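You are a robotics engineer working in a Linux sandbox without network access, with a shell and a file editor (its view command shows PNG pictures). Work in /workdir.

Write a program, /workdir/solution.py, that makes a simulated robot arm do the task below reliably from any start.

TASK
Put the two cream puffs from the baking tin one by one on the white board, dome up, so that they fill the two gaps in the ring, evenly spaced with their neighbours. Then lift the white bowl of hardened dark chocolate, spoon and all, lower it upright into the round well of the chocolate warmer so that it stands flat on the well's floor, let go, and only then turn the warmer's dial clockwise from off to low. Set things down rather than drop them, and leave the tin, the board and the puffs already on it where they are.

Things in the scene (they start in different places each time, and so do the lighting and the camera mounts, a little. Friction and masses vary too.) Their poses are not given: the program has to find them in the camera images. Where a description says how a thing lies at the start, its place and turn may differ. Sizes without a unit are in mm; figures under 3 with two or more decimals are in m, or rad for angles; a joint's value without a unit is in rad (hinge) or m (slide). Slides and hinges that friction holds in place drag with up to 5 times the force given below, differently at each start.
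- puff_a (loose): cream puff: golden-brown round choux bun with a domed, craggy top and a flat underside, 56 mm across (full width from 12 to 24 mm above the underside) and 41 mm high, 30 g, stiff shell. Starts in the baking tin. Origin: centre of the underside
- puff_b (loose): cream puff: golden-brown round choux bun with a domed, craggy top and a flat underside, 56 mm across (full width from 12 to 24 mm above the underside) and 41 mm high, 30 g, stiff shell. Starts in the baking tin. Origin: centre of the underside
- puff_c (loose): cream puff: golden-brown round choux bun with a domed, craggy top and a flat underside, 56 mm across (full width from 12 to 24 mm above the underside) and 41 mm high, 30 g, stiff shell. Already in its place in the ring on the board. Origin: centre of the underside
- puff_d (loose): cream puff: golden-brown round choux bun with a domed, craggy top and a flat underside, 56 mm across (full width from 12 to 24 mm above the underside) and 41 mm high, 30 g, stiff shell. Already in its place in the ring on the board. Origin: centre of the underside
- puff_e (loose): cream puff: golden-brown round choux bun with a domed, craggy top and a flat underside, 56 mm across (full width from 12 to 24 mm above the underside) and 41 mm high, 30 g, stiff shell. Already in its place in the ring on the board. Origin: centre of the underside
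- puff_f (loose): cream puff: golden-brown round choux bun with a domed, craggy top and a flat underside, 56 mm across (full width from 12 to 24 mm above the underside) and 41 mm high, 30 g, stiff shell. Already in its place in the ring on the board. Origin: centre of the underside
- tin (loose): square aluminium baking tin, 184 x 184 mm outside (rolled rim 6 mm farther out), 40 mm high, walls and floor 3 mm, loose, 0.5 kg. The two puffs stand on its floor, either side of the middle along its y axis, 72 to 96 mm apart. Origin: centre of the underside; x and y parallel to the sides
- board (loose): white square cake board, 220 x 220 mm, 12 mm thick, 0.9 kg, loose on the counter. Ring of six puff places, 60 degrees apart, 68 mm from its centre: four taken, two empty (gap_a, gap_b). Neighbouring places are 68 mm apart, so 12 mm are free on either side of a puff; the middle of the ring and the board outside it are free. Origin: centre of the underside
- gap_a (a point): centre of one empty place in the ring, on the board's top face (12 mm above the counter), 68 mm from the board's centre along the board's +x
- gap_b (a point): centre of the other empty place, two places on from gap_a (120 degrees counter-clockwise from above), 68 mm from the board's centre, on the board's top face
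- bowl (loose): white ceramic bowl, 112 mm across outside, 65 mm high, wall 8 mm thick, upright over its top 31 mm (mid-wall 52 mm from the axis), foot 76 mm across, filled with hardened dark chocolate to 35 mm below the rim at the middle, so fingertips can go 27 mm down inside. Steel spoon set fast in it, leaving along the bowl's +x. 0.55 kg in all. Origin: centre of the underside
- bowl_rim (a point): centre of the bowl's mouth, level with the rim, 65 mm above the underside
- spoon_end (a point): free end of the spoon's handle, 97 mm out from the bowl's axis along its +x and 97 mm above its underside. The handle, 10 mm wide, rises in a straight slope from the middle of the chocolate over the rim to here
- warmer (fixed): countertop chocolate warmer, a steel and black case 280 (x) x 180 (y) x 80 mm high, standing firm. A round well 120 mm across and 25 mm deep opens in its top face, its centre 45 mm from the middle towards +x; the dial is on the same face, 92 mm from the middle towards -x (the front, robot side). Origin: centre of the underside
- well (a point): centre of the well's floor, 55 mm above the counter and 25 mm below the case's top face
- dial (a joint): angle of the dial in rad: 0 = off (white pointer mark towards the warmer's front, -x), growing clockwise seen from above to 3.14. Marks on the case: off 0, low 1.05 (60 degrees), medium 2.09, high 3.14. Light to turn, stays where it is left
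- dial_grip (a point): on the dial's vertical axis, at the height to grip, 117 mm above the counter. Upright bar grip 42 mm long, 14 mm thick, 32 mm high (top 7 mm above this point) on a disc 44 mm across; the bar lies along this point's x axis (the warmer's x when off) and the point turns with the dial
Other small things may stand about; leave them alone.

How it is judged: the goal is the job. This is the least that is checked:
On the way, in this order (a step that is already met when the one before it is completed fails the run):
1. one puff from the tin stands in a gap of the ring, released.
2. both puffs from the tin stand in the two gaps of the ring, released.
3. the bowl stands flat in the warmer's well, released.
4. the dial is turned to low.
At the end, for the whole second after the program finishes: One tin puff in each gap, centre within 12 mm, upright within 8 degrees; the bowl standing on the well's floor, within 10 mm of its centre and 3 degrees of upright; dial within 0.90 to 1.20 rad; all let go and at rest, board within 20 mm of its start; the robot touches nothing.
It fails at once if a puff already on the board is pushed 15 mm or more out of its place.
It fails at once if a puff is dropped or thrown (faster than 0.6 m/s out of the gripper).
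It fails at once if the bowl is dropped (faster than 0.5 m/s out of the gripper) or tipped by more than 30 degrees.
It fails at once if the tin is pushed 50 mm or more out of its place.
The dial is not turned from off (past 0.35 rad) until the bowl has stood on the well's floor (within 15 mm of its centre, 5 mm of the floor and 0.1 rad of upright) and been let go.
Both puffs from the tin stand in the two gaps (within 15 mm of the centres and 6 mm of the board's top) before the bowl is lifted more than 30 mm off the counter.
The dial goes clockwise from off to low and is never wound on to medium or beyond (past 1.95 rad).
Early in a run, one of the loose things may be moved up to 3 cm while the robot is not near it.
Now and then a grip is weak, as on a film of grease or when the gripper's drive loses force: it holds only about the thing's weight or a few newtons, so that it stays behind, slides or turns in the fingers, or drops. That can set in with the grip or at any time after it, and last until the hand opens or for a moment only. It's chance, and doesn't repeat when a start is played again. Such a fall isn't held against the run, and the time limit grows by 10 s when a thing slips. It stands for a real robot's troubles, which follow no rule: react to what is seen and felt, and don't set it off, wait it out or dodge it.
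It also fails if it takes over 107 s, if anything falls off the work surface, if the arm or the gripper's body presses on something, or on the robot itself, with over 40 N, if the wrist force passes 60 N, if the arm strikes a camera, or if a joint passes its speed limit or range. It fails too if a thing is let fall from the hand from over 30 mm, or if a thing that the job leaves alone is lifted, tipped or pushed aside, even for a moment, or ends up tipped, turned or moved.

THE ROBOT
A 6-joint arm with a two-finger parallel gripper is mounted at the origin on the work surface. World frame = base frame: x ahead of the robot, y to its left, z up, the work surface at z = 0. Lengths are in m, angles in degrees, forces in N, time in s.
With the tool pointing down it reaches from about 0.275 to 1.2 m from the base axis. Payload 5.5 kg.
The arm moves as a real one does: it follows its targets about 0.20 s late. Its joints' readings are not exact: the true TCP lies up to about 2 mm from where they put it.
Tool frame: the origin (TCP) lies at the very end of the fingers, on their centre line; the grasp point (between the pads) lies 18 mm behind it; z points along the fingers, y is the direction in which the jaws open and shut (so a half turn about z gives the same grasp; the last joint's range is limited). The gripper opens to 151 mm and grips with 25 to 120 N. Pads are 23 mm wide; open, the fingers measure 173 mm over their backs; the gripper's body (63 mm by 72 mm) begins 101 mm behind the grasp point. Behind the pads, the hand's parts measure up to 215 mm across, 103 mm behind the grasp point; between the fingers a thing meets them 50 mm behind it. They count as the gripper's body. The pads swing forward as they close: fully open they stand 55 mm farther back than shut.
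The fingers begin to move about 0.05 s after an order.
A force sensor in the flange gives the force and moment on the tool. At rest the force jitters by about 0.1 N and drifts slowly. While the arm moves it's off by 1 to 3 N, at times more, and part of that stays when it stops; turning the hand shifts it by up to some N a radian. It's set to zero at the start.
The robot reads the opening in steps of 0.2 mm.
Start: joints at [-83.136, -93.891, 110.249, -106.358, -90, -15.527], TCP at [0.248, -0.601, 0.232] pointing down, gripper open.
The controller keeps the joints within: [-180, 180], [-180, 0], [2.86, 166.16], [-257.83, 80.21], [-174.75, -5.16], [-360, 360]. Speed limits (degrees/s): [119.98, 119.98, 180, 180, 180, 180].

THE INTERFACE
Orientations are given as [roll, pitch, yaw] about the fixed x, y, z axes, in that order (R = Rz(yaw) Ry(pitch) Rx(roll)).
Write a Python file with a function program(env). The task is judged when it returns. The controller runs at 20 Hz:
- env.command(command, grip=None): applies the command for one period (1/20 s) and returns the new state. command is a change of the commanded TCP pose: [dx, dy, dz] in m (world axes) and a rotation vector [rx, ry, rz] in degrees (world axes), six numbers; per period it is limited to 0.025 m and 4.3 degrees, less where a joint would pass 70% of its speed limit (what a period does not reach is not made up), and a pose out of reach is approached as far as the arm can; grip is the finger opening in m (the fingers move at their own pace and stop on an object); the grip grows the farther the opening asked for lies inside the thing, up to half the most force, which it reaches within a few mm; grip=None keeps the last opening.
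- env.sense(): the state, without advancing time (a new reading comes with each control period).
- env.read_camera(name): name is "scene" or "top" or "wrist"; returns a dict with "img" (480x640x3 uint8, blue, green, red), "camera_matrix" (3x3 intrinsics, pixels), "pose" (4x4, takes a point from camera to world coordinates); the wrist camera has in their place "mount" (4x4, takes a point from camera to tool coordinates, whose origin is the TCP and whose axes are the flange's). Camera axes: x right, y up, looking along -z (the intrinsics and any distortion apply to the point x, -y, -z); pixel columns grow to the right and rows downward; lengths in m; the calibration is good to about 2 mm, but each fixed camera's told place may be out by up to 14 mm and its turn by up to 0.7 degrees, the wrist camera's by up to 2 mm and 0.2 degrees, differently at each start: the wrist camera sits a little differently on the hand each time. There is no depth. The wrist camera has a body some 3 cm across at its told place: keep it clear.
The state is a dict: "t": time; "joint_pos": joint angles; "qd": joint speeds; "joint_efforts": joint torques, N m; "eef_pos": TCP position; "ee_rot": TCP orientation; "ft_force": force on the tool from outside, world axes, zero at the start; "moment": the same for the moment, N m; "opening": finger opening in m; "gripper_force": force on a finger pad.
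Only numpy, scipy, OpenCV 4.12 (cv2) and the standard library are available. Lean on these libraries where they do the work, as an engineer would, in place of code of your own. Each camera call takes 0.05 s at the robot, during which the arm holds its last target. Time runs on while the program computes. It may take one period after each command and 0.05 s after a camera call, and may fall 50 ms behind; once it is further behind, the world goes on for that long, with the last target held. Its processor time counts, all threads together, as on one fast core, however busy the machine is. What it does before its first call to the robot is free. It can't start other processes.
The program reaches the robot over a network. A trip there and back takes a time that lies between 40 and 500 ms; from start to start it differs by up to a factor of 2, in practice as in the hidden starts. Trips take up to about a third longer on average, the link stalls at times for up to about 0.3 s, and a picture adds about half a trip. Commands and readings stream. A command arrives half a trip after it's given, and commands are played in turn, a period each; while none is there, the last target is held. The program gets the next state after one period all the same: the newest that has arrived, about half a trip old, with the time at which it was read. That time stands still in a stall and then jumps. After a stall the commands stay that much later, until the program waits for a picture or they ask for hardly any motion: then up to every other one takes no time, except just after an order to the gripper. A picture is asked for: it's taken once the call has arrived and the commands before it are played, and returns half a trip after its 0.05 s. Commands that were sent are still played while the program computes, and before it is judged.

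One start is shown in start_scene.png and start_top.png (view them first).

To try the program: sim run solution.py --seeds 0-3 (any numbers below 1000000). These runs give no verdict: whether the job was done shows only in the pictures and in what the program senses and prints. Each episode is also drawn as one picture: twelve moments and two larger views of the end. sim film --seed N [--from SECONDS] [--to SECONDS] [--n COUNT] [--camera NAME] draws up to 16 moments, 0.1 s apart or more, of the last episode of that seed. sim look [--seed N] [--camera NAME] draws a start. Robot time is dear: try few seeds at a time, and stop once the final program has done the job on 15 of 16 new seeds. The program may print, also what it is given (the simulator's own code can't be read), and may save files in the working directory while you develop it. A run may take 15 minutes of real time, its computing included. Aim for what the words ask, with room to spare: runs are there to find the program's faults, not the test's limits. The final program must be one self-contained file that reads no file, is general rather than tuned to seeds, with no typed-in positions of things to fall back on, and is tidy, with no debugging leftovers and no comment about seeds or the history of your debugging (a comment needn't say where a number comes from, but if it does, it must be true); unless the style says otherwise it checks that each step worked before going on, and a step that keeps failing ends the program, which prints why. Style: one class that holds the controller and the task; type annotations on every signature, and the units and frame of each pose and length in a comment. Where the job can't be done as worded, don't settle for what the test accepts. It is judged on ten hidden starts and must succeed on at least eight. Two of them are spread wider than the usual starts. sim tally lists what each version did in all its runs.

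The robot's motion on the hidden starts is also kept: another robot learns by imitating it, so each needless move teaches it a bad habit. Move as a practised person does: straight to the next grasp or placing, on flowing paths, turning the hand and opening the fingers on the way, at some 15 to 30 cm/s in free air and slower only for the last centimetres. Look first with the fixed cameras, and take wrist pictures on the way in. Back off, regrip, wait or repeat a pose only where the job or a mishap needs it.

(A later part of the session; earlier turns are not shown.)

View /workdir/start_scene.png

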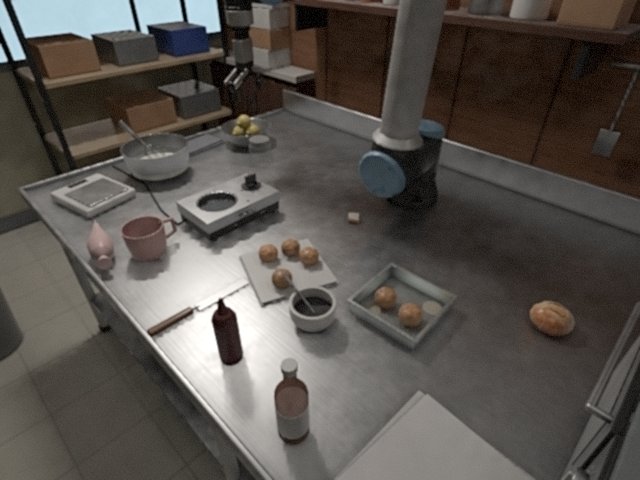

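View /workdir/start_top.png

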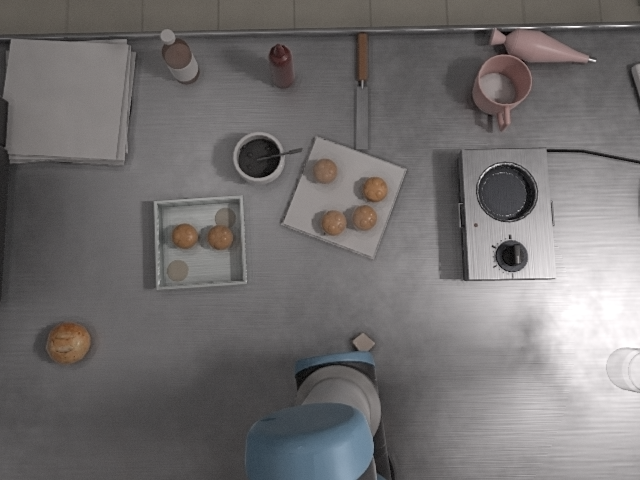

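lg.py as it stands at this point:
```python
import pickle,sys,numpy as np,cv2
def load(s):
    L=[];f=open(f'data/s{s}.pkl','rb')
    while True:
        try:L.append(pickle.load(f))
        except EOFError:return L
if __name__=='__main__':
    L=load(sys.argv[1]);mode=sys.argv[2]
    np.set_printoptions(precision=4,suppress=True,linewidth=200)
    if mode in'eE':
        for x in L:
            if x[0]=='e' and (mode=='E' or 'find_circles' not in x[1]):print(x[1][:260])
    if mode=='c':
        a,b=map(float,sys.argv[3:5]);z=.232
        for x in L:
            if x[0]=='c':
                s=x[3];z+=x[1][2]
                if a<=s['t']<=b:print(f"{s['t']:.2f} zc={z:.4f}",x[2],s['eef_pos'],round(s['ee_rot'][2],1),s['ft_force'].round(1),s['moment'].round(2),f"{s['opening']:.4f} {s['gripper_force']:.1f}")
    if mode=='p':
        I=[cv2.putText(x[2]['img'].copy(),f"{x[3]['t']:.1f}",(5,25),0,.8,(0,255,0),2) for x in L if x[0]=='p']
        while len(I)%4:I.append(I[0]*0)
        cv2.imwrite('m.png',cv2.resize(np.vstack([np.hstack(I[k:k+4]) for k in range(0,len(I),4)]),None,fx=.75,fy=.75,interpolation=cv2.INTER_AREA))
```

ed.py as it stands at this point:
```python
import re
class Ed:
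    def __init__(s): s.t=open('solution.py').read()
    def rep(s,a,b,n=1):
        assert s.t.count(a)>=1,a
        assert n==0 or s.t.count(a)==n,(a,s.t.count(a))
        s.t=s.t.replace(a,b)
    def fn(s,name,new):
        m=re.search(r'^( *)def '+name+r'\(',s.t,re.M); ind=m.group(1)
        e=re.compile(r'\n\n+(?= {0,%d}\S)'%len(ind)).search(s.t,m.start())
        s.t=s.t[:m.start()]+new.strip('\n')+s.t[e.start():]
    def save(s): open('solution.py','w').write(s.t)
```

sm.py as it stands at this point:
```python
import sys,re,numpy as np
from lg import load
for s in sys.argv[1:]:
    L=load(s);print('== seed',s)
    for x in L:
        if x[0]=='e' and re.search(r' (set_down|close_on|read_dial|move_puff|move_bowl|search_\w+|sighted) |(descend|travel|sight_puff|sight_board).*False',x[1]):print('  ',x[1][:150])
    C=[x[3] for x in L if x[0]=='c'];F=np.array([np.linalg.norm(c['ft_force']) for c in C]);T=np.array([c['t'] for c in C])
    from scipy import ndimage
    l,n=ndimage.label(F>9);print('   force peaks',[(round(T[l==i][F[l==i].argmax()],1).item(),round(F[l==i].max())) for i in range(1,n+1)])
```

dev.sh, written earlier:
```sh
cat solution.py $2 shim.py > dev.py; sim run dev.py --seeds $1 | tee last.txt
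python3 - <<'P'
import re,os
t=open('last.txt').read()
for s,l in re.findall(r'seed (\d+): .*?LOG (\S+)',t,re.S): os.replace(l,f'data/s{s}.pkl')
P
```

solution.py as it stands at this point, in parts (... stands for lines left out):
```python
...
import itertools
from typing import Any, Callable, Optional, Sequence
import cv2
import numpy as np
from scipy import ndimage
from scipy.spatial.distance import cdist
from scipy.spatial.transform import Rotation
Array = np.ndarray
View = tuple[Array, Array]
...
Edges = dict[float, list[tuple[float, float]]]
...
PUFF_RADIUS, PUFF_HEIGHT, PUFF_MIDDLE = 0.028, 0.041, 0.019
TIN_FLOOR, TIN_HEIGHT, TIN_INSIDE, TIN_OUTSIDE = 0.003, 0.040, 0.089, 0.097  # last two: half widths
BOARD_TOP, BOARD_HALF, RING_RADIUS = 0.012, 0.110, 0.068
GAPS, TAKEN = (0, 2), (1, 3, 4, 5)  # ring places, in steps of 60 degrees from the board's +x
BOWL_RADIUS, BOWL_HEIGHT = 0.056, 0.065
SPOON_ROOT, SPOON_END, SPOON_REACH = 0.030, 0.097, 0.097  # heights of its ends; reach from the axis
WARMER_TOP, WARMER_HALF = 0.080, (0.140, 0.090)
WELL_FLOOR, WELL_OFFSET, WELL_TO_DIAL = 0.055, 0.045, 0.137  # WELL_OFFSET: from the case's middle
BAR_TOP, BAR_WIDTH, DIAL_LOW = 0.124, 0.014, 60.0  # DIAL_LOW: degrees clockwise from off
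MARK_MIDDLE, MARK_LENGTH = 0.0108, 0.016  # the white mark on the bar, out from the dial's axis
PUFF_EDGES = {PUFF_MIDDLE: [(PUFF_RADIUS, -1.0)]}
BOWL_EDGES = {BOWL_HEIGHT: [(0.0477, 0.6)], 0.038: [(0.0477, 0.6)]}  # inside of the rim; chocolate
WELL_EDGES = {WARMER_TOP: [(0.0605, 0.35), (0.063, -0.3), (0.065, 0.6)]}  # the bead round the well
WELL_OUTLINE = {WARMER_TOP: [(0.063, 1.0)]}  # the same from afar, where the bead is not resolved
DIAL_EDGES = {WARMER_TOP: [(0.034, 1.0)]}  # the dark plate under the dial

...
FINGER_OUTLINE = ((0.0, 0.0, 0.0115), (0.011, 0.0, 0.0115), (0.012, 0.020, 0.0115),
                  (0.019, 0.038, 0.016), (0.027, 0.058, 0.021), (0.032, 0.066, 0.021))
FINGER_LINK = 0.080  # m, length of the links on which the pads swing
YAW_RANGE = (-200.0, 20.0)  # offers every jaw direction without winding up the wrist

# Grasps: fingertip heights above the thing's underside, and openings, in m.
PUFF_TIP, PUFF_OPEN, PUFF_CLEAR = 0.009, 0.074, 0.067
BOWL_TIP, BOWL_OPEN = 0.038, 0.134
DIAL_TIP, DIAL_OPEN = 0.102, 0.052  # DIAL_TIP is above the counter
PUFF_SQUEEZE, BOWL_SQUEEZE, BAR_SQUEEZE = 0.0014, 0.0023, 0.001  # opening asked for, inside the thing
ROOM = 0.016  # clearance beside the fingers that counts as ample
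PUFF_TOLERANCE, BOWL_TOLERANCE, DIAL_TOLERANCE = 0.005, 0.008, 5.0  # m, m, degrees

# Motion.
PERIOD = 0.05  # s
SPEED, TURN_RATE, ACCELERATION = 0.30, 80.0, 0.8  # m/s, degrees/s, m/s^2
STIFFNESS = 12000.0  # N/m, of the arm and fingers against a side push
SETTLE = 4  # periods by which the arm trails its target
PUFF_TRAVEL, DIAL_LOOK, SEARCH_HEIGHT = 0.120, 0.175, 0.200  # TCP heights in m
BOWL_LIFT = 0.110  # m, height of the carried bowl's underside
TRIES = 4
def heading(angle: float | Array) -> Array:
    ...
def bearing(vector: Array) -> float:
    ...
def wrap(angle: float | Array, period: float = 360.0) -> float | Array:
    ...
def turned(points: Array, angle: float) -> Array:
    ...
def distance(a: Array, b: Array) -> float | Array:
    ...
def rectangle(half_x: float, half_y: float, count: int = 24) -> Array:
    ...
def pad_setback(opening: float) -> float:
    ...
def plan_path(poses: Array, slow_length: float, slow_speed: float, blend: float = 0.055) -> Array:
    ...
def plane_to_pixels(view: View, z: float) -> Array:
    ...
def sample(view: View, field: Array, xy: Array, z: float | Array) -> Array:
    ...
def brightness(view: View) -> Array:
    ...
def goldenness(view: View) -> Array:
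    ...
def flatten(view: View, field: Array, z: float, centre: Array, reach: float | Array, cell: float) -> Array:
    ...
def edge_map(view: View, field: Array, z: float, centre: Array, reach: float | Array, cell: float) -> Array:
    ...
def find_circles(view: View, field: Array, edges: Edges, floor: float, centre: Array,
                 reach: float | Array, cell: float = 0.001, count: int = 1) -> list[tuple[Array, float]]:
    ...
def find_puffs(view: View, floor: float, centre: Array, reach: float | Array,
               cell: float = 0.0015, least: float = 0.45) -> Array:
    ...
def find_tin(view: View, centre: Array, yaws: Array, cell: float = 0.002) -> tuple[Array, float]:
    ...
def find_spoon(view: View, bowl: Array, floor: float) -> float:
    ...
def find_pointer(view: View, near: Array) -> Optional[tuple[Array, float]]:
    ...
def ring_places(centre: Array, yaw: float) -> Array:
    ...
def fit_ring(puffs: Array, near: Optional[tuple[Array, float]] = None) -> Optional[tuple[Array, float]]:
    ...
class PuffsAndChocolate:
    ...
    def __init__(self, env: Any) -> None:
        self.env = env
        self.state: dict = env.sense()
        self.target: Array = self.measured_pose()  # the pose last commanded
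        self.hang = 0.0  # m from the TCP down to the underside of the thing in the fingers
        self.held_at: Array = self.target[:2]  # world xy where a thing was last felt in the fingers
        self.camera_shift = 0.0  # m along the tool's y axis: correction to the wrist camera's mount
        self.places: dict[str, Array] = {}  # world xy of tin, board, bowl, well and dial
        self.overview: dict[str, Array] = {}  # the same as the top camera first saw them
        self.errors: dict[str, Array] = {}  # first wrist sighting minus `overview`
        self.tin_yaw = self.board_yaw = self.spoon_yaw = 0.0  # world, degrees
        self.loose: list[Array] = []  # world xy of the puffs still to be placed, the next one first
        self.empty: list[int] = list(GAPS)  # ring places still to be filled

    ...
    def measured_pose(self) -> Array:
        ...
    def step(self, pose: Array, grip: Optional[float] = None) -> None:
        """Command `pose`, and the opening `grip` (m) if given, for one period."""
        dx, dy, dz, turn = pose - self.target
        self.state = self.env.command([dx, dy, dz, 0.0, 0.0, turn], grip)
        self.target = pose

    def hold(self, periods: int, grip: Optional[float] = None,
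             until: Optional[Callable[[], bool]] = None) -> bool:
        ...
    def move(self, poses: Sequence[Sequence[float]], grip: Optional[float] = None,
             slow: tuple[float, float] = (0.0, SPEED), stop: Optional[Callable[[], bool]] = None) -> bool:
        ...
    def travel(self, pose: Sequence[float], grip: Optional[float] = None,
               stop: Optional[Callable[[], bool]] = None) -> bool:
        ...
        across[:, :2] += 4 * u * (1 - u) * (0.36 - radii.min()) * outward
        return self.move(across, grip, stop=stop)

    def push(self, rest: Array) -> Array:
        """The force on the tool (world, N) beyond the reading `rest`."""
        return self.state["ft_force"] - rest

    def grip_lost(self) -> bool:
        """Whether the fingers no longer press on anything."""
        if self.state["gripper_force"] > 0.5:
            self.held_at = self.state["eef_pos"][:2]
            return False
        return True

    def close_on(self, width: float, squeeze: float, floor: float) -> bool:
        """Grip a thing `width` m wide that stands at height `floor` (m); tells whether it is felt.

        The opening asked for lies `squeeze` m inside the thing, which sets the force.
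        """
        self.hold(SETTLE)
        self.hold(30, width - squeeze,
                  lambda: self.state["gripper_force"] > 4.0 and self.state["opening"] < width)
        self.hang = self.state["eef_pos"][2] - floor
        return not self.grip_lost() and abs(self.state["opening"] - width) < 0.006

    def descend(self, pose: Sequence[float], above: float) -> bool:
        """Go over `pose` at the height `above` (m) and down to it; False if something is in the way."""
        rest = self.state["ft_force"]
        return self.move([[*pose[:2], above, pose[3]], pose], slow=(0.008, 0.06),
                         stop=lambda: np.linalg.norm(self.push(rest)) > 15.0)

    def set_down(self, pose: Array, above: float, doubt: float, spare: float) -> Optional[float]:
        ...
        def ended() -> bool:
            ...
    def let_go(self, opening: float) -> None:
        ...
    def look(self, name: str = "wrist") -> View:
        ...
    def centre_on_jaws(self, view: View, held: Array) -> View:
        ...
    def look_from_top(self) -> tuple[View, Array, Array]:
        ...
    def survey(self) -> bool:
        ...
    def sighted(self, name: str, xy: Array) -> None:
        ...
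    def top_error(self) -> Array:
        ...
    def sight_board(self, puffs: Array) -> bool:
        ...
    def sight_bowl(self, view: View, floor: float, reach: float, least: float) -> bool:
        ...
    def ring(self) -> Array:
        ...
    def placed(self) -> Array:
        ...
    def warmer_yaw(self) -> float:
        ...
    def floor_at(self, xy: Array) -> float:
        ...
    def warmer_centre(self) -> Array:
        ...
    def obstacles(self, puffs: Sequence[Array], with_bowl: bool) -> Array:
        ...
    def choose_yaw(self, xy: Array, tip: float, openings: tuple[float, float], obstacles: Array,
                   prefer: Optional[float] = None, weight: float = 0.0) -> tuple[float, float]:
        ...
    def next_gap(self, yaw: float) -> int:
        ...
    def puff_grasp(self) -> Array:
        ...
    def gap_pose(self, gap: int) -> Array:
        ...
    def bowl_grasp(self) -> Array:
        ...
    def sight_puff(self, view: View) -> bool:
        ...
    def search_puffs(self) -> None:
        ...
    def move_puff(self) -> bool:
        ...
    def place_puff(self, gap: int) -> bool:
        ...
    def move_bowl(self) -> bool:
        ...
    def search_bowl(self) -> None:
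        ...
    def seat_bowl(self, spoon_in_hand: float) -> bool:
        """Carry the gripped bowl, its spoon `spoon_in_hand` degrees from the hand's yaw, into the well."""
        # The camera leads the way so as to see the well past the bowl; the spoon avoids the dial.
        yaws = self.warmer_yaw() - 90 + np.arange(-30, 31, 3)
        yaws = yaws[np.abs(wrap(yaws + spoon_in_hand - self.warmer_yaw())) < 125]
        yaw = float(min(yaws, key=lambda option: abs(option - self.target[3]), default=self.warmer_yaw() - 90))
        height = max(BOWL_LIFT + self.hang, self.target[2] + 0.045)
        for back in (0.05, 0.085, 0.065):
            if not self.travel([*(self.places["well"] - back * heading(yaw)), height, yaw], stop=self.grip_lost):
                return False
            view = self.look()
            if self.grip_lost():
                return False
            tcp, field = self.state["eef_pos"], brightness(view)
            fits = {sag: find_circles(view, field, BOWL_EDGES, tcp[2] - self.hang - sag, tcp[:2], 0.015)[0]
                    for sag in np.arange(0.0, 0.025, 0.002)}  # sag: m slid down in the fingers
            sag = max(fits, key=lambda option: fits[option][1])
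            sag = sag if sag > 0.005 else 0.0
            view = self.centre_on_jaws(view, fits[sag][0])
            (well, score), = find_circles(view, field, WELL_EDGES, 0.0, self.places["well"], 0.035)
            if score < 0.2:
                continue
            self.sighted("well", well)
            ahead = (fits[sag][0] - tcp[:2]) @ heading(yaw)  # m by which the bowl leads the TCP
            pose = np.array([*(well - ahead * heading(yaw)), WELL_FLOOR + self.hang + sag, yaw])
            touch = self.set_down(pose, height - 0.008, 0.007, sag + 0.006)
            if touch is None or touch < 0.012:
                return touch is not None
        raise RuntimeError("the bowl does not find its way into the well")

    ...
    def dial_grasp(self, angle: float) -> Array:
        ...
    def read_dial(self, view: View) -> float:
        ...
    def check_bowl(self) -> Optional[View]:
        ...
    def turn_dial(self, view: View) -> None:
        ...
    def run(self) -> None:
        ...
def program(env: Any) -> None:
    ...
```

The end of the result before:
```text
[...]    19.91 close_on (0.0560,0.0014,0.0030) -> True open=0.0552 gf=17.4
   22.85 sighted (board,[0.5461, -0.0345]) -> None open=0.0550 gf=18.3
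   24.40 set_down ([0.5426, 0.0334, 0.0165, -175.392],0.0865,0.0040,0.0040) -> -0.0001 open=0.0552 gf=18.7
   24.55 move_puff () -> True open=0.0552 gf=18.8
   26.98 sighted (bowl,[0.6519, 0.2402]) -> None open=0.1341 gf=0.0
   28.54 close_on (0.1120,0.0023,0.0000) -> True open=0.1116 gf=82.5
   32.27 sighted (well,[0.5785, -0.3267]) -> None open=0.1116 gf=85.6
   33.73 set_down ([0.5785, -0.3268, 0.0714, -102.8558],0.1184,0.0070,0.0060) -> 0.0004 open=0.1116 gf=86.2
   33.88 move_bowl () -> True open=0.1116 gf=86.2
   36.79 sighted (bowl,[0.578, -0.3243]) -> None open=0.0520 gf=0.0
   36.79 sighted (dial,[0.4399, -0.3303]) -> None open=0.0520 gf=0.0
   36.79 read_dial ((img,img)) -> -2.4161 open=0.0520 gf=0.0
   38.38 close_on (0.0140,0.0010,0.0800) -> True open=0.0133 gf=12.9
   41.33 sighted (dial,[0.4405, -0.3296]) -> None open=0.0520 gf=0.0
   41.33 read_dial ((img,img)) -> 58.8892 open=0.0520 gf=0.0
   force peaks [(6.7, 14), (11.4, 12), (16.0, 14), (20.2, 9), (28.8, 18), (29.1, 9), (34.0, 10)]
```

```bash
cd /workdir; python3 lg.py 17 p; python3 lg.py 17 c 15.9 17.6 | cut -c1-140; python3 lg.py 17 c 28.3 29.6;  python3 lg.py 17 e | sed -n '/^26/p'
```

View /workdir/m.png

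View /workdir/pics/film_9_17.png

```text
15.93 zc=0.0069 None [0.5085 0.4142 0.0093] -118.6 [ 2.4 -0.5 -0.1] [ 0.08  0.11 -0.04] 0.0702 0.0
15.97 zc=0.0069 None [0.5085 0.4142 0.0086] -118.6 [ 2.6 -0.7  0. ] [ 0.09  0.1  -0.03] 0.0651 0.0
16.02 zc=0.0069 None [0.5086 0.4142 0.0079] -118.6 [ 2.  -0.7  1. ] [-0.07 -0.13 -0.03] 0.0570 0.5
16.03 zc=0.0069 None [0.5086 0.4143 0.0078] -118.6 [-1.5 -1.8 13.7] [-0.33  1.21 -0.04] 0.0554 10.9
16.06 zc=0.0079 None [0.5088 0.4144 0.0078] -118.6 [ 0.4 -1.5 12.7] [-0.28  0.77 -0.03] 0.0552 16.5
16.11 zc=0.0109 None [0.5092 0.4145 0.0079] -118.6 [ 0.1 -1.5 12.3] [-0.38  0.93 -0.05] 0.0552 17.3
16.23 zc=0.0159 None [0.5093 0.4146 0.0077] -118.6 [ 2.6 -1.1  1.1] [ 0.03  0.06 -0.05] 0.0550 17.1
16.27 zc=0.0228 None [0.5089 0.4144 0.0073] -118.6 [ 2.6 -0.8  1.2] [ 0.06  0.04 -0.06] 0.0550 11.6
16.32 zc=0.0317 None [0.5088 0.4144 0.0071] -118.6 [ 2.9 -0.3  0.6] [ 0.07  0.09 -0.06] 0.0550 9.2
16.38 zc=0.0427 None [0.5087 0.4143 0.007 ] -118.6 [ 3.  -0.3  0.7] [ 0.05  0.1  -0.07] 0.0554 1.8
16.43 zc=0.0556 None [0.5087 0.4143 0.007 ] -118.6 [ 2.6 -0.2  0.6] [ 0.05  0.09 -0.07] 0.0554 0.9
16.48 zc=0.0702 None [0.5087 0.4143 0.0071] -118.6 [ 3.1 -0.4  0.2] [ 0.05  0.1  -0.05] 0.0554 0.8
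16.53 zc=0.0842 None [0.5086 0.4142 0.0075] -118.6 [ 2.5 -0.6 -0.2] [ 0.06  0.08 -0.06] 0.0554 0.8
16.54 zc=0.0958 None [0.5086 0.4142 0.0077] -118.6 [ 2.7 -0.3 -0.3] [ 0.04  0.07 -0.05] 0.0554 0.8
16.59 zc=0.1049 None [0.5085 0.4142 0.0093] -118.6 [ 2.3 -0.3 -0.8] [ 0.04  0.07 -0.06] 0.0554 0.8
16.66 zc=0.1118 None [0.5084 0.4142 0.0134] -118.6 [ 2.6 -0.2 -1.1] [ 0.04  0.07 -0.06] 0.0554 0.7
16.71 zc=0.1168 None [0.5084 0.4141 0.0185] -118.6 [ 2.4 -0.3 -1. ] [ 0.03  0.08 -0.06] 0.0554 0.5
16.77 zc=0.1195 None [0.5084 0.4142 0.0279] -118.6 [ 2.3 -0.8 -1. ] [ 0.01  0.12 -0.06] 0.0547 0.0
16.82 zc=0.1199 None [0.5087 0.4143 0.0366] -118.6 [ 2.5 -0.4 -0.9] [ 0.05  0.06 -0.05] 0.0545 0.0
16.84 zc=0.1200 None [0.5087 0.4143 0.0397] -118.6 [ 2.8 -1.3 -0.9] [ 0.07  0.08 -0.05] 0.0545 0.0
16.89 zc=0.1200 None [0.5088 0.4141 0.05  ] -118.6 [ 3.   0.3 -1.1] [ 0.09  0.12 -0.07] 0.0545 0.0
16.94 zc=0.1200 None [0.509  0.4135 0.0614] -118.7 [3.3 0.8 0.4] [ 0.15  0.11 -0.06] 0.0545 0.0
16.97 zc=0.1200 None [0.5092 0.4129 0.0672] -118.8 [2.4 1.3 0.9] [ 0.19  0.11 -0.07] 0.0545 0.0
17.02 zc=0.1200 None [0.5096 0.4108 0.0787] -119.2 [ 1.6 -0.   1.3] [ 0.24  0.07 -0.05] 0.0545 0.0
17.13 zc=0.1200 None [0.5108 0.3999 0.1008] -120.8 [3.1 0.6 0.7] [ 0.28  0.11 -0.06] 0.0545 0.0
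17.14 zc=0.1200 None [0.5109 0.3987 0.102 ] -121.0 [2.6 0.4 0.9] [ 0.24  0.11 -0.06] 0.0545 0.0
17.19 zc=0.1200 None [0.5116 0.391  0.1083] -122.1 [2.9 0.9 1.5] [ 0.16  0.11 -0.06] 0.0545 0.0
17.24 zc=0.1200 None [0.5122 0.3827 0.1128] -123.4 [ 2.7 -0.6  1.1] [ 0.02  0.1  -0.06] 0.0545 0.0
17.32 zc=0.1200 0.074 [0.513  0.3703 0.1169] -125.2 [ 2.7 -2.5  0. ] [-0.25  0.07 -0.07] 0.0545 0.0
17.38 zc=0.1200 None [0.5133 0.3648 0.1183] -126.1 [ 3.1 -2.1  0.2] [-0.27  0.08 -0.08] 0.0545 0.0
17.43 zc=0.1200 None [0.5133 0.3626 0.119 ] -126.6 [ 2.9 -2.1 -0.3] [-0.25  0.09 -0.08] 0.0545 0.0
17.48 zc=0.1200 None [0.5132 0.3628 0.1194] -126.9 [ 3.  -1.8  0.1] [-0.25  0.09 -0.08] 0.0545 0.0
17.53 zc=0.1200 None [0.5129 0.3651 0.1197] -127.1 [ 3.2 -2.3  0.2] [-0.2   0.07 -0.06] 0.0545 0.0
17.57 zc=0.1200 None [0.5127 0.3678 0.1198] -127.2 [ 2.4 -1.9  0.5] [-0.2   0.09 -0.06] 0.0545 0.0
28.33 zc=0.0151 None [0.6518 0.2402 0.0165] 160.6 [ 2.6 -4.4  0.4] [ 0.2   0.09 -0.19] 0.1341 0.0
28.39 zc=0.0151 None [0.6519 0.2402 0.0159] 160.6 [ 3.  -4.2  0.1] [ 0.22  0.06 -0.18] 0.1302 0.0
28.44 zc=0.0151 None [0.6519 0.2402 0.0156] 160.6 [ 3.1 -4.1 -0. ] [ 0.19  0.07 -0.19] 0.1226 0.0
28.49 zc=0.0151 None [0.6519 0.2402 0.0154] 160.6 [ -1.1 -13.9   8.3] [-3.67  1.7  -0.18] 0.1145 4.5
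28.54 zc=0.0151 None [0.653  0.2403 0.0164] 160.6 [ 1.2 -2.5 14.7] [ 0.35  0.94 -0.23] 0.1116 82.5
28.57 zc=0.0161 None [0.653  0.2403 0.0163] 160.6 [ 0.8 -3.3 16.5] [-0.14  1.27 -0.25] 0.1116 82.4
28.62 zc=0.0191 None [0.653  0.2403 0.0163] 160.6 [ 0.4 -3.5 16.7] [-0.23  1.43 -0.25] 0.1116 82.4
28.68 zc=0.0240 None [0.653  0.2403 0.0163] 160.6 [ 0.2 -3.3 17.3] [-0.26  1.51 -0.26] 0.1116 82.4
28.73 zc=0.0309 None [0.653  0.2403 0.0163] 160.6 [-0.1 -3.6 17.3] [-0.26  1.58 -0.25] 0.1116 82.4
28.77 zc=0.0398 None [0.653  0.2403 0.0163] 160.6 [-0.3 -3.5 17.4] [-0.27  1.59 -0.27] 0.1116 82.4
28.82 zc=0.0506 None [0.653  0.2403 0.0163] 160.6 [-0.2 -3.6 17.5] [-0.28  1.6  -0.26] 0.1116 82.4
28.89 zc=0.0634 None [0.653  0.2403 0.0163] 160.6 [ 0.8 -3.5 15.6] [-0.21  1.2  -0.23] 0.1116 82.5
28.94 zc=0.0780 None [0.6529 0.2403 0.0164] 160.6 [ 5.7 -3.2  3.6] [ 0.25 -0.7  -0.15] 0.1116 81.8
28.98 zc=0.0918 None [0.6526 0.2403 0.0166] 160.6 [ 4.5 -3.8 -3.2] [ 0.22 -0.17 -0.2 ] 0.1116 84.7
29.02 zc=0.1031 None [0.6516 0.2402 0.0174] 160.6 [ 2.7 -3.5 -6.5] [ 0.18  0.22 -0.19] 0.1116 85.7
29.07 zc=0.1120 None [0.6512 0.2401 0.0193] 160.6 [ 3.1 -4.4 -6.4] [ 0.19  0.17 -0.21] 0.1116 85.7
29.12 zc=0.1187 None [0.651  0.2401 0.0234] 160.6 [ 3.2 -4.5 -7.4] [ 0.17  0.14 -0.21] 0.1116 85.7
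29.19 zc=0.1234 None [0.6512 0.2401 0.0325] 160.6 [ 3.6 -3.8 -4.8] [ 0.19  0.16 -0.2 ] 0.1116 85.6
29.24 zc=0.1260 None [0.6515 0.2402 0.0389] 160.6 [ 4.5 -4.2 -5.1] [ 0.22 -0.01 -0.22] 0.1116 85.6
29.28 zc=0.1264 None [0.6514 0.2401 0.0445] 160.6 [ 2.7 -3.4 -7.5] [ 0.18  0.09 -0.18] 0.1116 85.7
29.29 zc=0.1264 None [0.6514 0.2401 0.0458] 160.6 [ 2.5 -3.  -7.6] [ 0.17  0.1  -0.18] 0.1116 85.7
29.29 zc=0.1264 None [0.6514 0.2401 0.0458] 160.6 [ 2.5 -3.  -7.6] [ 0.17  0.1  -0.18] 0.1116 85.7
29.29 zc=0.1264 None [0.6514 0.2401 0.0458] 160.6 [ 2.5 -3.  -7.6] [ 0.17  0.1  -0.18] 0.1116 85.7
29.29 zc=0.1264 None [0.6514 0.2401 0.0458] 160.6 [ 2.5 -3.  -7.6] [ 0.17  0.1  -0.18] 0.1116 85.7
29.46 zc=0.1264 None [0.6515 0.2378 0.0803] 161.1 [ 3.2 -2.3 -4.5] [ 0.39  0.05 -0.18] 0.1116 85.7
29.51 zc=0.1264 None [0.6514 0.235  0.0911] 161.6 [ 2.7 -3.1 -3.3] [ 0.46  0.06 -0.2 ] 0.1116 85.6
26.22 travel ((0.6507,0.2568,0.1251,-199.3920),0.1340) -> True open=0.1341 gf=0.0
26.98 sighted (bowl,[0.6519, 0.2402]) -> None open=0.1341 gf=0.0
26.98 sight_bowl ((img,img),0.0000,0.1000,0.5000) -> True open=0.1341 gf=0.0
26.98 find_spoon  -> 145.5000 open=0.1341 gf=0.0
26.98 choose_yaw ([0.6519, 0.2402],0.0380,(0.1120,0.1340),img,145.5000,1.3000) -> (-199.3920,19.6404) open=0.1341 gf=0.0
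```

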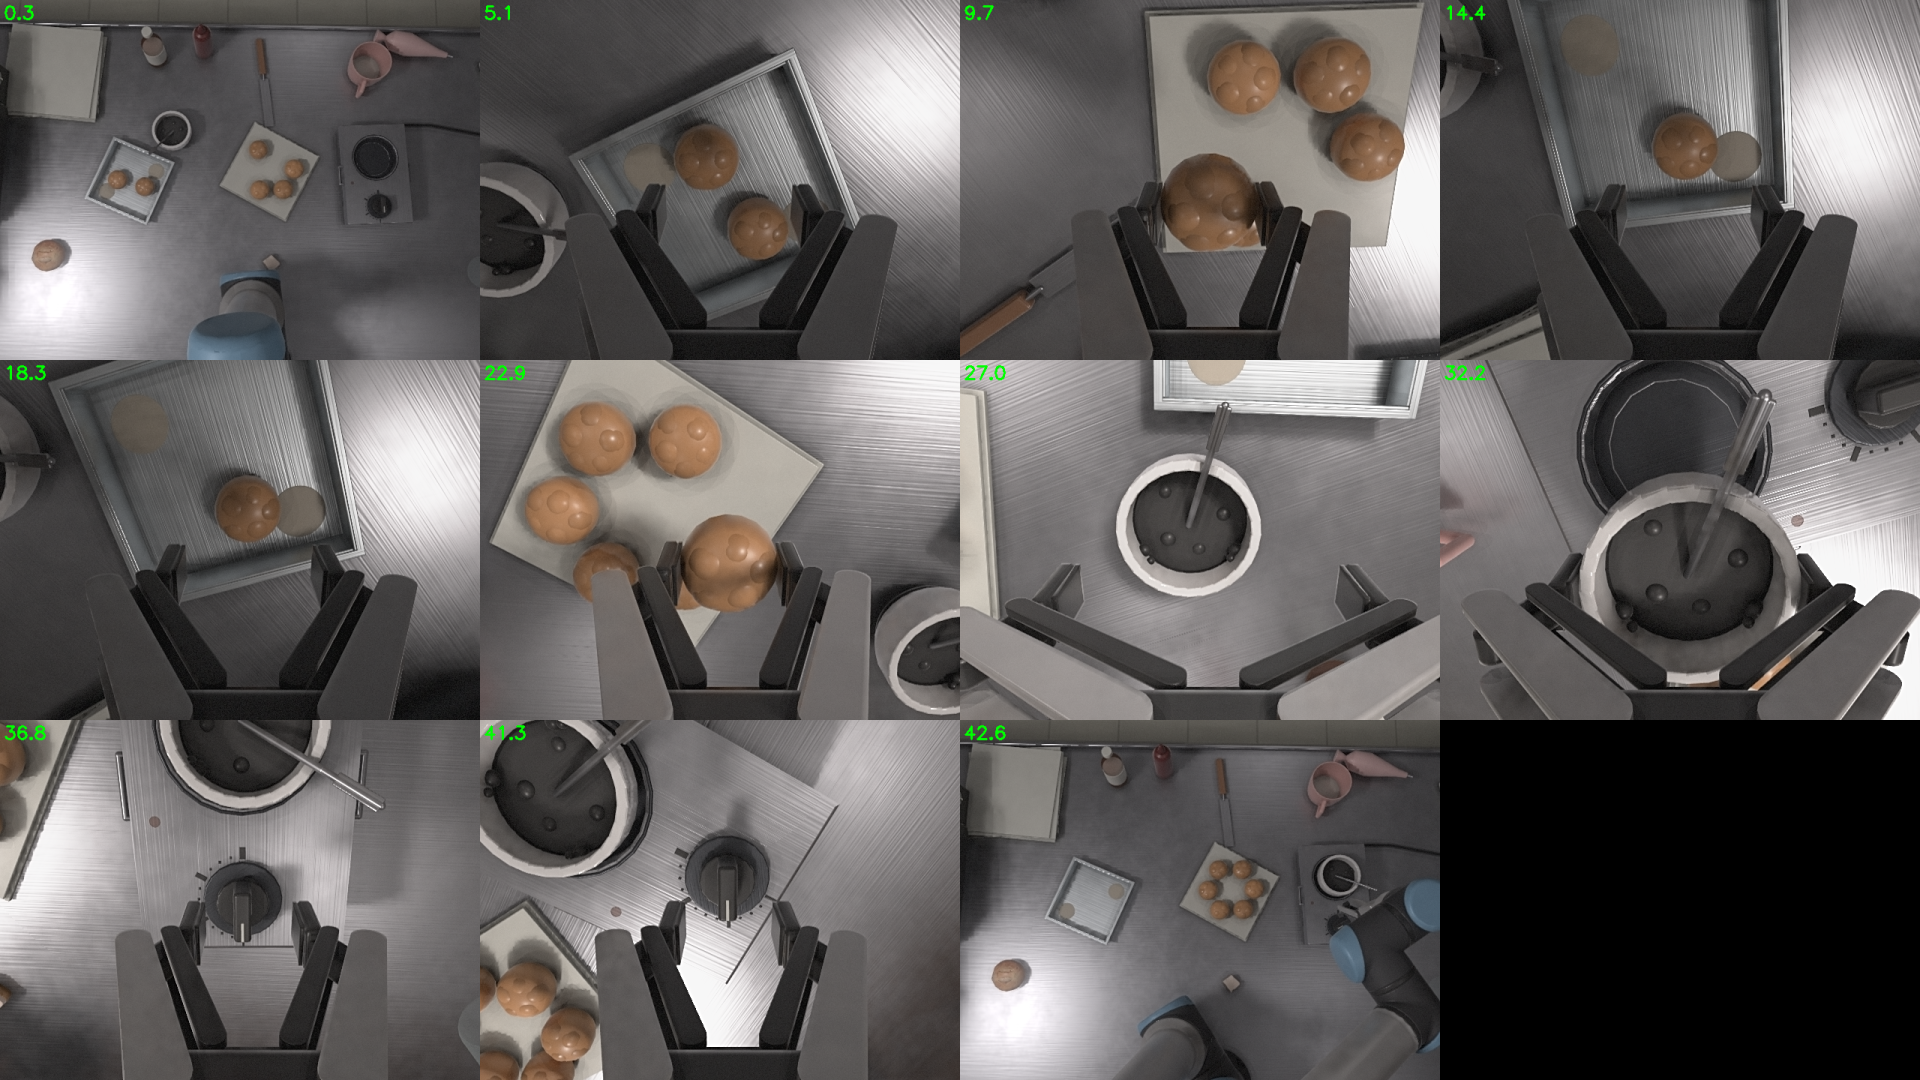

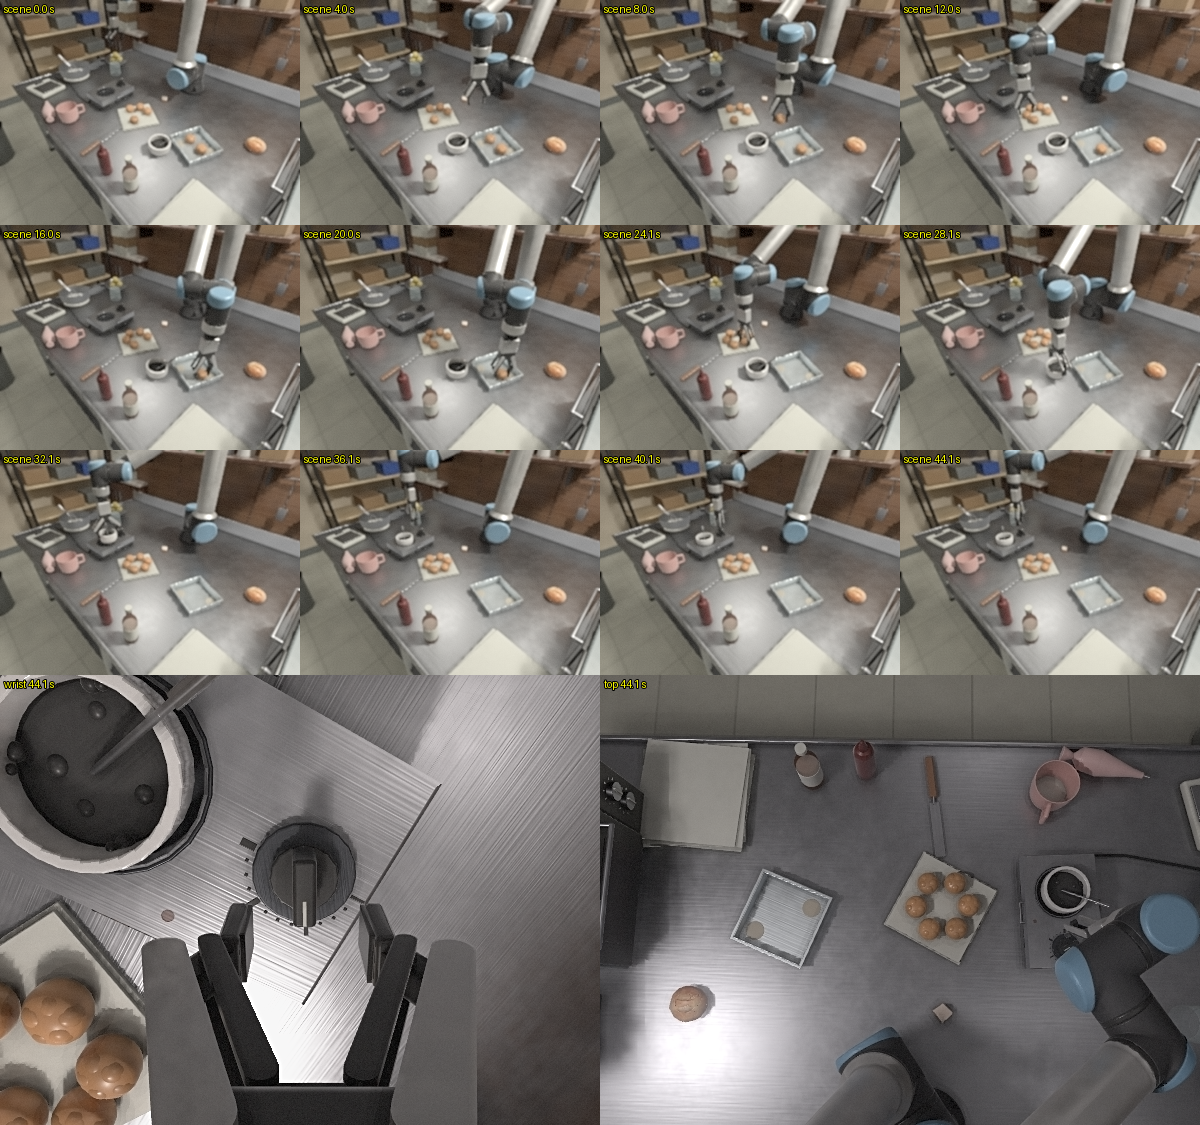

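```bash
cd /workdir; python3 - <<'E'
from ed import Ed
e=Ed()
e.rep("0.0108, 0.016","0.0128, 0.016")
e.rep("= 0.0014, 0.0023, 0.001  #","= 0.0014, 0.003, 0.001  #")
e.rep('''        self.held_at: Array = self.target[:2]  # world xy where a thing was last felt in the fingers
''','''        self.felt: dict = self.state  # the last state in which the fingers pressed on something
''')
e.rep("self.held_at","self.felt[\"eef_pos\"][:2]",0)
e.fn('grip_lost','''
    def grip_lost(self) -> bool:
        """Whether the fingers have had nothing between them for a moment; a weak grip still counts."""
        if self.state["gripper_force"] > 0.02:
            self.felt = self.state
        return self.state["t"] - self.felt["t"] > 0.12
''')
e.rep('''        # The camera leads the way so as to see the well past the bowl; the spoon avoids the dial.
        yaws = self.warmer_yaw() - 90 + np.arange(-30, 31, 3)
        yaws = yaws[np.abs(wrap(yaws + spoon_in_hand - self.warmer_yaw())) < 125]
        yaw = float(min(yaws, key=lambda option: abs(option - self.target[3]), default=self.warmer_yaw() - 90))
''','''        # The camera leads the way, to see the well past the bowl, and the spoon keeps off the dial.
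        yaw = self.warmer_yaw() + next(turn for turn in range(-50, -180, -2)
                                       if abs(wrap(turn + spoon_in_hand)) < 125)
''')
e.rep('''            sag = sag if sag > 0.005 else 0.0
            view = self.centre_on_jaws(view, fits[sag][0])
''','''            sag = sag if sag > 0.005 else 0.0
            if fits[sag][1] > 0.4:
                view = self.centre_on_jaws(view, fits[sag][0])
''')
e.rep('''            touch = self.set_down(pose, height - 0.008''','''            self.ease_grip()
            touch = self.set_down(pose, height - 0.008''')
e.rep('''        self.target = pose

''','''        self.target = pose
        self.asked = self.asked if grip is None else grip

''')
e.rep("        self.hang = 0.0 ",'''        self.asked: float = self.state["opening"]  # m, the opening last commanded
        self.hang = 0.0 ''')
e.rep("    def descend(",'''    def ease_grip(self) -> None:
        """Slacken a hard grip, so that the pads slide before the arm can press the thing down hard."""
        if self.state["gripper_force"] > 1.5 * EASY_GRIP:
            self.hold(1, self.asked + (self.state["gripper_force"] - EASY_GRIP) / GRIP_STIFFNESS)

    def descend(''')
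e.rep("ROOM = ","EASY_GRIP, GRIP_STIFFNESS = 30.0, 35000.0  # N; N per m of squeeze on a hard thing\nROOM = ")
e.save()
E
bash dev.sh 100-107 | grep -v -e LOG -e printed -e drawn; python3 sm.py $(seq 100 107) | grep -v -e 'sighted (\(tin\|board\)' -e 'move_puff () -> True'
```

```text
seed 100: ran (36.59 s, 0.35 s of it while the program computed)
  peaks (forces smoothed over 0.04 s; joint_speed as a share of its limit): {'wrist_N': 14.64, 'joint_speed': 0.43}
    Done: the ring is complete, the bowl is in the warmer and the dial is on low.
seed 101: ran (36.24 s, 0.46 s of it while the program computed)
  peaks (forces smoothed over 0.04 s; joint_speed as a share of its limit): {'wrist_N': 21.95, 'joint_speed': 0.43}
    Stopped: the dial's pointer cannot be found from above it.
seed 102: ran (38.83 s, 0.52 s of it while the program computed)
  peaks (forces smoothed over 0.04 s; joint_speed as a share of its limit): {'wrist_N': 20.6, 'joint_speed': 0.43}
    Done: the ring is complete, the bowl is in the warmer and the dial is on low.
seed 103: ran (38.84 s, 0.36 s of it while the program computed)
  peaks (forces smoothed over 0.04 s; joint_speed as a share of its limit): {'wrist_N': 11.65, 'joint_speed': 0.44}
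    Done: the ring is complete, the bowl is in the warmer and the dial is on low.
seed 104: ran (37.73 s, 0.35 s of it while the program computed)
  peaks (forces smoothed over 0.04 s; joint_speed as a share of its limit): {'wrist_N': 15.63, 'joint_speed': 0.44}
    Done: the ring is complete, the bowl is in the warmer and the dial is on low.
seed 105: ran (39.09 s, 0.28 s of it while the program computed)
  peaks (forces smoothed over 0.04 s; joint_speed as a share of its limit): {'wrist_N': 15.0, 'joint_speed': 0.43}
    Done: the ring is complete, the bowl is in the warmer and the dial is on low.
seed 106: ran (38.13 s, 0.39 s of it while the program computed)
  peaks (forces smoothed over 0.04 s; joint_speed as a share of its limit): {'wrist_N': 14.4, 'joint_speed': 0.43}
    Done: the ring is complete, the bowl is in the warmer and the dial is on low.
seed 107: ran (37.15 s, 0.47 s of it while the program computed)
  peaks (forces smoothed over 0.04 s; joint_speed as a share of its limit): {'wrist_N': 13.4, 'joint_speed': 0.43}
    Done: the ring is complete, the bowl is in the warmer and the dial is on low.
8 run
== seed 100
   5.88 close_on (0.0560,0.0014,0.0030) -> True open=0.0552 gf=14.4
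   9.49 set_down ([0.5707, 0.0956, 0.0163, -52.6091],0.0863,0.0040,0.0040) -> 0.0003 open=0.0550 gf=15.9
   13.67 close_on (0.0560,0.0014,0.0030) -> True open=0.0550 gf=10.5
   17.64 set_down ([0.4573, 0.0815, 0.0164, -112.6091],0.0864,0.0040,0.0040) -> 0.0001 open=0.0550 gf=12.9
   20.57 sighted (bowl,[0.6189, 0.3955]) -> None open=0.1341 gf=0.0
   22.07 close_on (0.1120,0.0030,0.0000) -> True open=0.1099 gf=28.5
   25.88 sighted (well,[0.606, -0.359]) -> None open=0.1097 gf=42.5
   27.31 set_down ([0.6056, -0.3584, 0.0704, -56.424],0.1174,0.0070,0.0060) -> 0.0004 open=0.1097 gf=42.8
   27.49 move_bowl () -> True open=0.1097 gf=43.0
   29.73 sighted (bowl,[0.605, -0.3598]) -> None open=0.0520 gf=0.0
   29.73 sighted (dial,[0.4685, -0.3608]) -> None open=0.0520 gf=0.0
   29.73 read_dial ((img,img)) -> -0.1460 open=0.0520 gf=0.0
   31.18 close_on (0.0140,0.0010,0.0800) -> True open=0.0138 gf=6.3
   34.06 sighted (dial,[0.4688, -0.3596]) -> None open=0.0520 gf=0.0
   34.06 read_dial ((img,img)) -> 59.0966 open=0.0520 gf=0.0
   force peaks [(5.9, 10), (6.2, 10), (9.7, 15), (13.7, 13), (17.9, 15), (22.1, 25), (22.3, 11), (27.5, 13), (31.2, 19), (32.3, 9)]
== seed 101
   4.81 sighted (bowl,[0.5937, 0.2661]) -> None open=0.0741 gf=0.0
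   6.53 close_on (0.0560,0.0014,0.0030) -> True open=0.0550 gf=15.1
   11.00 set_down ([0.4589, -0.015, 0.0164, -133.6094],0.0864,0.0040,0.0040) -> -0.0000 open=0.0550 gf=16.0
   13.93 sighted (bowl,[0.5982, 0.2661]) -> None open=0.0741 gf=0.0
   15.55 close_on (0.0560,0.0014,0.0030) -> True open=0.0552 gf=14.2
   20.40 set_down ([0.4905, -0.1288, 0.0165, -193.6094],0.0865,0.0040,0.0040) -> 0.0000 open=0.0550 gf=16.2
   23.48 sighted (bowl,[0.599, 0.2626]) -> None open=0.1341 gf=0.0
   25.03 close_on (0.1120,0.0030,0.0000) -> True open=0.1111 gf=80.6
   29.53 sighted (well,[0.6036, -0.338]) -> None open=0.1111 gf=84.8
   31.12 set_down ([0.6034, -0.3377, 0.0714, -43.3023],0.1184,0.0070,0.0060) -> 0.0004 open=0.1111 gf=85.3
   31.28 move_bowl () -> True open=0.1111 gf=85.4
   33.58 sighted (bowl,[0.6018, -0.3375]) -> None open=0.0520 gf=0.0
   force peaks [(6.8, 10), (11.4, 11), (15.6, 12), (15.9, 11), (17.8, 10), (18.3, 9), (19.5, 9), (19.8, 10), (20.0, 10), (20.7, 12), (21.3, 9), (21.4, 10), (21.7, 11), (21.8, 9), (22.0, 9), (22.0, 9), (22.4, 10), (22.6, 10), (23.6, 10), (24.3, 9), (24.5, 10), (25.4, 22), (26.3, 10), (26.5, 10), (26.7, 9), (31.4, 12)]
== seed 102
   6.76 close_on (0.0560,0.0014,0.0030) -> True open=0.0550 gf=16.8
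   10.61 set_down ([0.5685, 0.0982, 0.0164, -52.6089],0.0864,0.0040,0.0040) -> 0.0002 open=0.0550 gf=17.3
   15.00 close_on (0.0560,0.0014,0.0030) -> True open=0.0552 gf=15.9
   19.63 set_down ([0.5229, -0.0108, 0.0165, 7.3911],0.0865,0.0040,0.0040) -> 0.0002 open=0.0550 gf=17.1
   22.61 sighted (bowl,[0.6502, 0.2426]) -> None open=0.1341 gf=0.0
   24.16 close_on (0.1120,0.0030,0.0000) -> True open=0.1095 gf=32.5
   27.68 sighted (well,[0.6118, -0.3249]) -> None open=0.1095 gf=35.2
   29.14 set_down ([0.6113, -0.3243, 0.0707, -47.9951],0.1177,0.0070,0.0060) -> 0.0002 open=0.1095 gf=35.6
   29.27 move_bowl () -> True open=0.1095 gf=35.9
   31.64 sighted (bowl,[0.6101, -0.3228]) -> None open=0.0520 gf=0.0
   31.64 sighted (dial,[0.4773, -0.341]) -> None open=0.0520 gf=0.0
   31.64 read_dial ((img,img)) -> -1.1017 open=0.0520 gf=0.0
   33.19 close_on (0.0140,0.0010,0.0800) -> True open=0.0138 gf=6.9
   36.19 sighted (dial,[0.4763, -0.3425]) -> None open=0.0520 gf=0.0
   36.19 read_dial ((img,img)) -> 59.9105 open=0.0520 gf=0.0
   force peaks [(7.0, 9), (11.0, 12), (15.3, 12), (19.9, 11), (24.5, 11), (33.2, 16), (34.9, 21)]
== seed 103
   6.47 close_on (0.0560,0.0014,0.0030) -> True open=0.0552 gf=7.5
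   10.72 set_down ([0.4682, -0.0502, 0.0166, -49.6092],0.0866,0.0040,0.0040) -> 0.0000 open=0.0550 gf=12.6
   15.47 close_on (0.0560,0.0014,0.0030) -> True open=0.0550 gf=12.1
   20.26 set_down ([0.5857, -0.0249, 0.0163, -106.6092],0.0863,0.0040,0.0040) -> 0.0001 open=0.0550 gf=12.9
   22.98 sighted (bowl,[0.6046, 0.2101]) -> None open=0.1341 gf=0.0
   24.49 close_on (0.1120,0.0030,0.0000) -> True open=0.1099 gf=24.4
   28.18 sighted (well,[0.6076, -0.3267]) -> None open=0.1095 gf=38.4
   29.52 set_down ([0.6077, -0.3269, 0.0704, -55.1074],0.1174,0.0070,0.0060) -> 0.0007 open=0.1095 gf=38.8
   29.68 move_bowl () -> True open=0.1095 gf=39.2
   31.90 sighted (bowl,[0.6063, -0.327]) -> None open=0.0520 gf=0.0
   31.90 sighted (dial,[0.4697, -0.325]) -> None open=0.0520 gf=0.0
   31.90 read_dial ((img,img)) -> -0.7735 open=0.0520 gf=0.0
   33.38 close_on (0.0140,0.0010,0.0800) -> True open=0.0133 gf=11.6
   36.29 sighted (dial,[0.4702, -0.325]) -> None open=0.0520 gf=0.0
   36.29 read_dial ((img,img)) -> 59.3713 open=0.0520 gf=0.0
   force peaks [(6.8, 11), (20.5, 10), (24.5, 26), (24.9, 9), (25.0, 10), (29.7, 11), (33.4, 9)]
== seed 104
   5.76 close_on (0.0560,0.0014,0.0030) -> True open=0.0552 gf=17.9
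   9.68 set_down ([0.419, -0.1395, 0.0165, -61.6081],0.0865,0.0040,0.0040) -> 0.0000 open=0.0550 gf=18.4
   14.18 close_on (0.0560,0.0014,0.0030) -> True open=0.0552 gf=17.1
   18.38 set_down ([0.4812, -0.041, 0.0163, -178.6081],0.0863,0.0040,0.0040) -> -0.0001 open=0.0550 gf=18.3
   21.44 sighted (bowl,[0.5127, 0.3675]) -> None open=0.1341 gf=0.0
   22.97 close_on (0.1120,0.0030,0.0000) -> True open=0.1102 gf=43.1
   27.07 sighted (well,[0.5905, -0.3162]) -> None open=0.1099 gf=56.4
   28.49 set_down ([0.5902, -0.3158, 0.0707, -47.4393],0.1177,0.0070,0.0060) -> 0.0006 open=0.1099 gf=52.2
   28.68 move_bowl () -> True open=0.1099 gf=52.1
   30.88 sighted (bowl,[0.5886, -0.3161]) -> None open=0.0520 gf=0.0
   30.88 sighted (dial,[0.4535, -0.3312]) -> None open=0.0520 gf=0.0
   30.88 read_dial ((img,img)) -> -0.8230 open=0.0520 gf=0.0
   32.36 close_on (0.0140,0.0010,0.0800) -> True open=0.0133 gf=12.9
   35.22 sighted (dial,[0.4541, -0.3311]) -> None open=0.0520 gf=0.0
   35.22 read_dial ((img,img)) -> 60.0341 open=0.0520 gf=0.0
   force peaks [(6.0, 11), (18.6, 9), (23.0, 21), (23.6, 10), (28.7, 14), (32.4, 12), (33.0, 9)]
== seed 105
   5.92 close_on (0.0560,0.0014,0.0030) -> True open=0.0550 gf=14.1
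   9.68 set_down ([0.4447, -0.0913, 0.0164, -91.6089],0.0864,0.0040,0.0040) -> 0.0001 open=0.0550 gf=14.8
   13.99 close_on (0.0560,0.0014,0.0030) -> True open=0.0552 gf=17.0
   18.45 set_down ([0.5448, -0.1515, 0.0166, -151.6089],0.0866,0.0040,0.0040) -> 0.0003 open=0.0550 gf=18.1
   22.12 sighted (bowl,[0.528, 0.4453]) -> None open=0.1341 gf=0.0
   23.73 close_on (0.1120,0.0030,0.0000) -> True open=0.1097 gf=27.1
   28.27 sighted (well,[0.5711, -0.329]) -> None open=0.1095 gf=35.3
   29.68 set_down ([0.5709, -0.3287, 0.0708, -54.9642],0.1178,0.0070,0.0060) -> 0.0004 open=0.1095 gf=36.0
   29.76 move_bowl () -> True open=0.1095 gf=36.0
   32.08 sighted (bowl,[0.5706, -0.3269]) -> None open=0.0520 gf=0.0
   32.08 sighted (dial,[0.4353, -0.3125]) -> None open=0.0520 gf=0.0
   32.08 read_dial ((img,img)) -> -1.2445 open=0.0520 gf=0.0
   33.53 close_on (0.0140,0.0010,0.0800) -> True open=0.0138 gf=6.8
   36.50 sighted (dial,[0.4344, -0.3129]) -> None open=0.0520 gf=0.0
   36.50 read_dial ((img,img)) -> 59.7300 open=0.0520 gf=0.0
   force peaks [(6.2, 10), (10.0, 12), (14.3, 14), (18.8, 15), (20.3, 10), (20.4, 10), (20.6, 10), (21.2, 10), (22.2, 9), (22.7, 10), (23.2, 9), (23.5, 10), (24.1, 17), (24.4, 13), (24.9, 10), (25.4, 10), (30.0, 12), (33.5, 14), (35.3, 12)]
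== seed 106
   6.05 close_on (0.0560,0.0014,0.0030) -> True open=0.0552 gf=7.6
   9.97 set_down ([0.6094, -0.0739, 0.0164, -70.6088],0.0864,0.0040,0.0040) -> 0.0004 open=0.0550 gf=12.3
   14.38 close_on (0.0560,0.0014,0.0030) -> True open=0.0550 gf=11.7
   18.70 set_down ([0.4938, -0.0501, 0.0165, -130.6088],0.0865,0.0040,0.0040) -> 0.0000 open=0.0550 gf=12.8
   21.62 sighted (bowl,[0.6747, 0.2155]) -> None open=0.1341 gf=0.0
   23.23 close_on (0.1120,0.0030,0.0000) -> True open=0.1097 gf=45.1
   26.69 sighted (well,[0.5882, -0.3488]) -> None open=0.1097 gf=48.1
   28.29 set_down ([0.5873, -0.3475, 0.0709, -55.5343],0.1179,0.0070,0.0060) -> 0.0001 open=0.1097 gf=48.7
   28.46 move_bowl () -> True open=0.1097 gf=48.6
   30.84 sighted (bowl,[0.5876, -0.3477]) -> None open=0.0520 gf=0.0
   30.84 sighted (dial,[0.4511, -0.3478]) -> None open=0.0520 gf=0.0
   30.84 read_dial ((img,img)) -> -1.0678 open=0.0520 gf=0.0
   32.43 close_on (0.0140,0.0010,0.0800) -> True open=0.0133 gf=13.2
   35.44 sighted (dial,[0.4508, -0.3481]) -> None open=0.0520 gf=0.0
   35.44 read_dial ((img,img)) -> 60.1039 open=0.0520 gf=0.0
   force peaks [(6.0, 10), (6.4, 10), (10.3, 15), (14.7, 12), (19.0, 12), (23.5, 14), (23.9, 9), (28.6, 10), (32.9, 12)]
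== seed 107
   6.20 close_on (0.0560,0.0014,0.0030) -> True open=0.0550 gf=15.0
   10.31 set_down ([0.4449, -0.0759, 0.0164, -100.6097],0.0864,0.0040,0.0040) -> -0.0001 open=0.0550 gf=15.8
   14.97 close_on (0.0560,0.0014,0.0030) -> True open=0.0550 gf=10.1
   19.37 set_down ([0.5556, -0.0392, 0.0162, -40.6097],0.0862,0.0040,0.0040) -> -0.0001 open=0.0550 gf=12.7
   21.97 sighted (bowl,[0.6548, 0.1911]) -> None open=0.1341 gf=0.0
   23.48 close_on (0.1120,0.0030,0.0000) -> True open=0.1097 gf=35.5
   26.73 sighted (well,[0.61, -0.3511]) -> None open=0.1095 gf=38.5
   28.07 set_down ([0.6086, -0.3498, 0.0708, -43.0925],0.1178,0.0070,0.0060) -> 0.0003 open=0.1095 gf=39.0
   28.22 move_bowl () -> True open=0.1095 gf=39.2
   30.33 sighted (bowl,[0.6086, -0.3493]) -> None open=0.0520 gf=0.0
   30.33 sighted (dial,[0.4732, -0.3622]) -> None open=0.0520 gf=0.0
   30.33 read_dial ((img,img)) -> -2.0088 open=0.0520 gf=0.0
   31.82 close_on (0.0140,0.0010,0.0800) -> True open=0.0136 gf=11.6
   34.67 sighted (dial,[0.473, -0.3633]) -> None open=0.0520 gf=0.0
   34.67 read_dial ((img,img)) -> 59.5698 open=0.0520 gf=0.0
   force peaks [(6.4, 10), (15.0, 9), (23.7, 13), (28.3, 10)]
```

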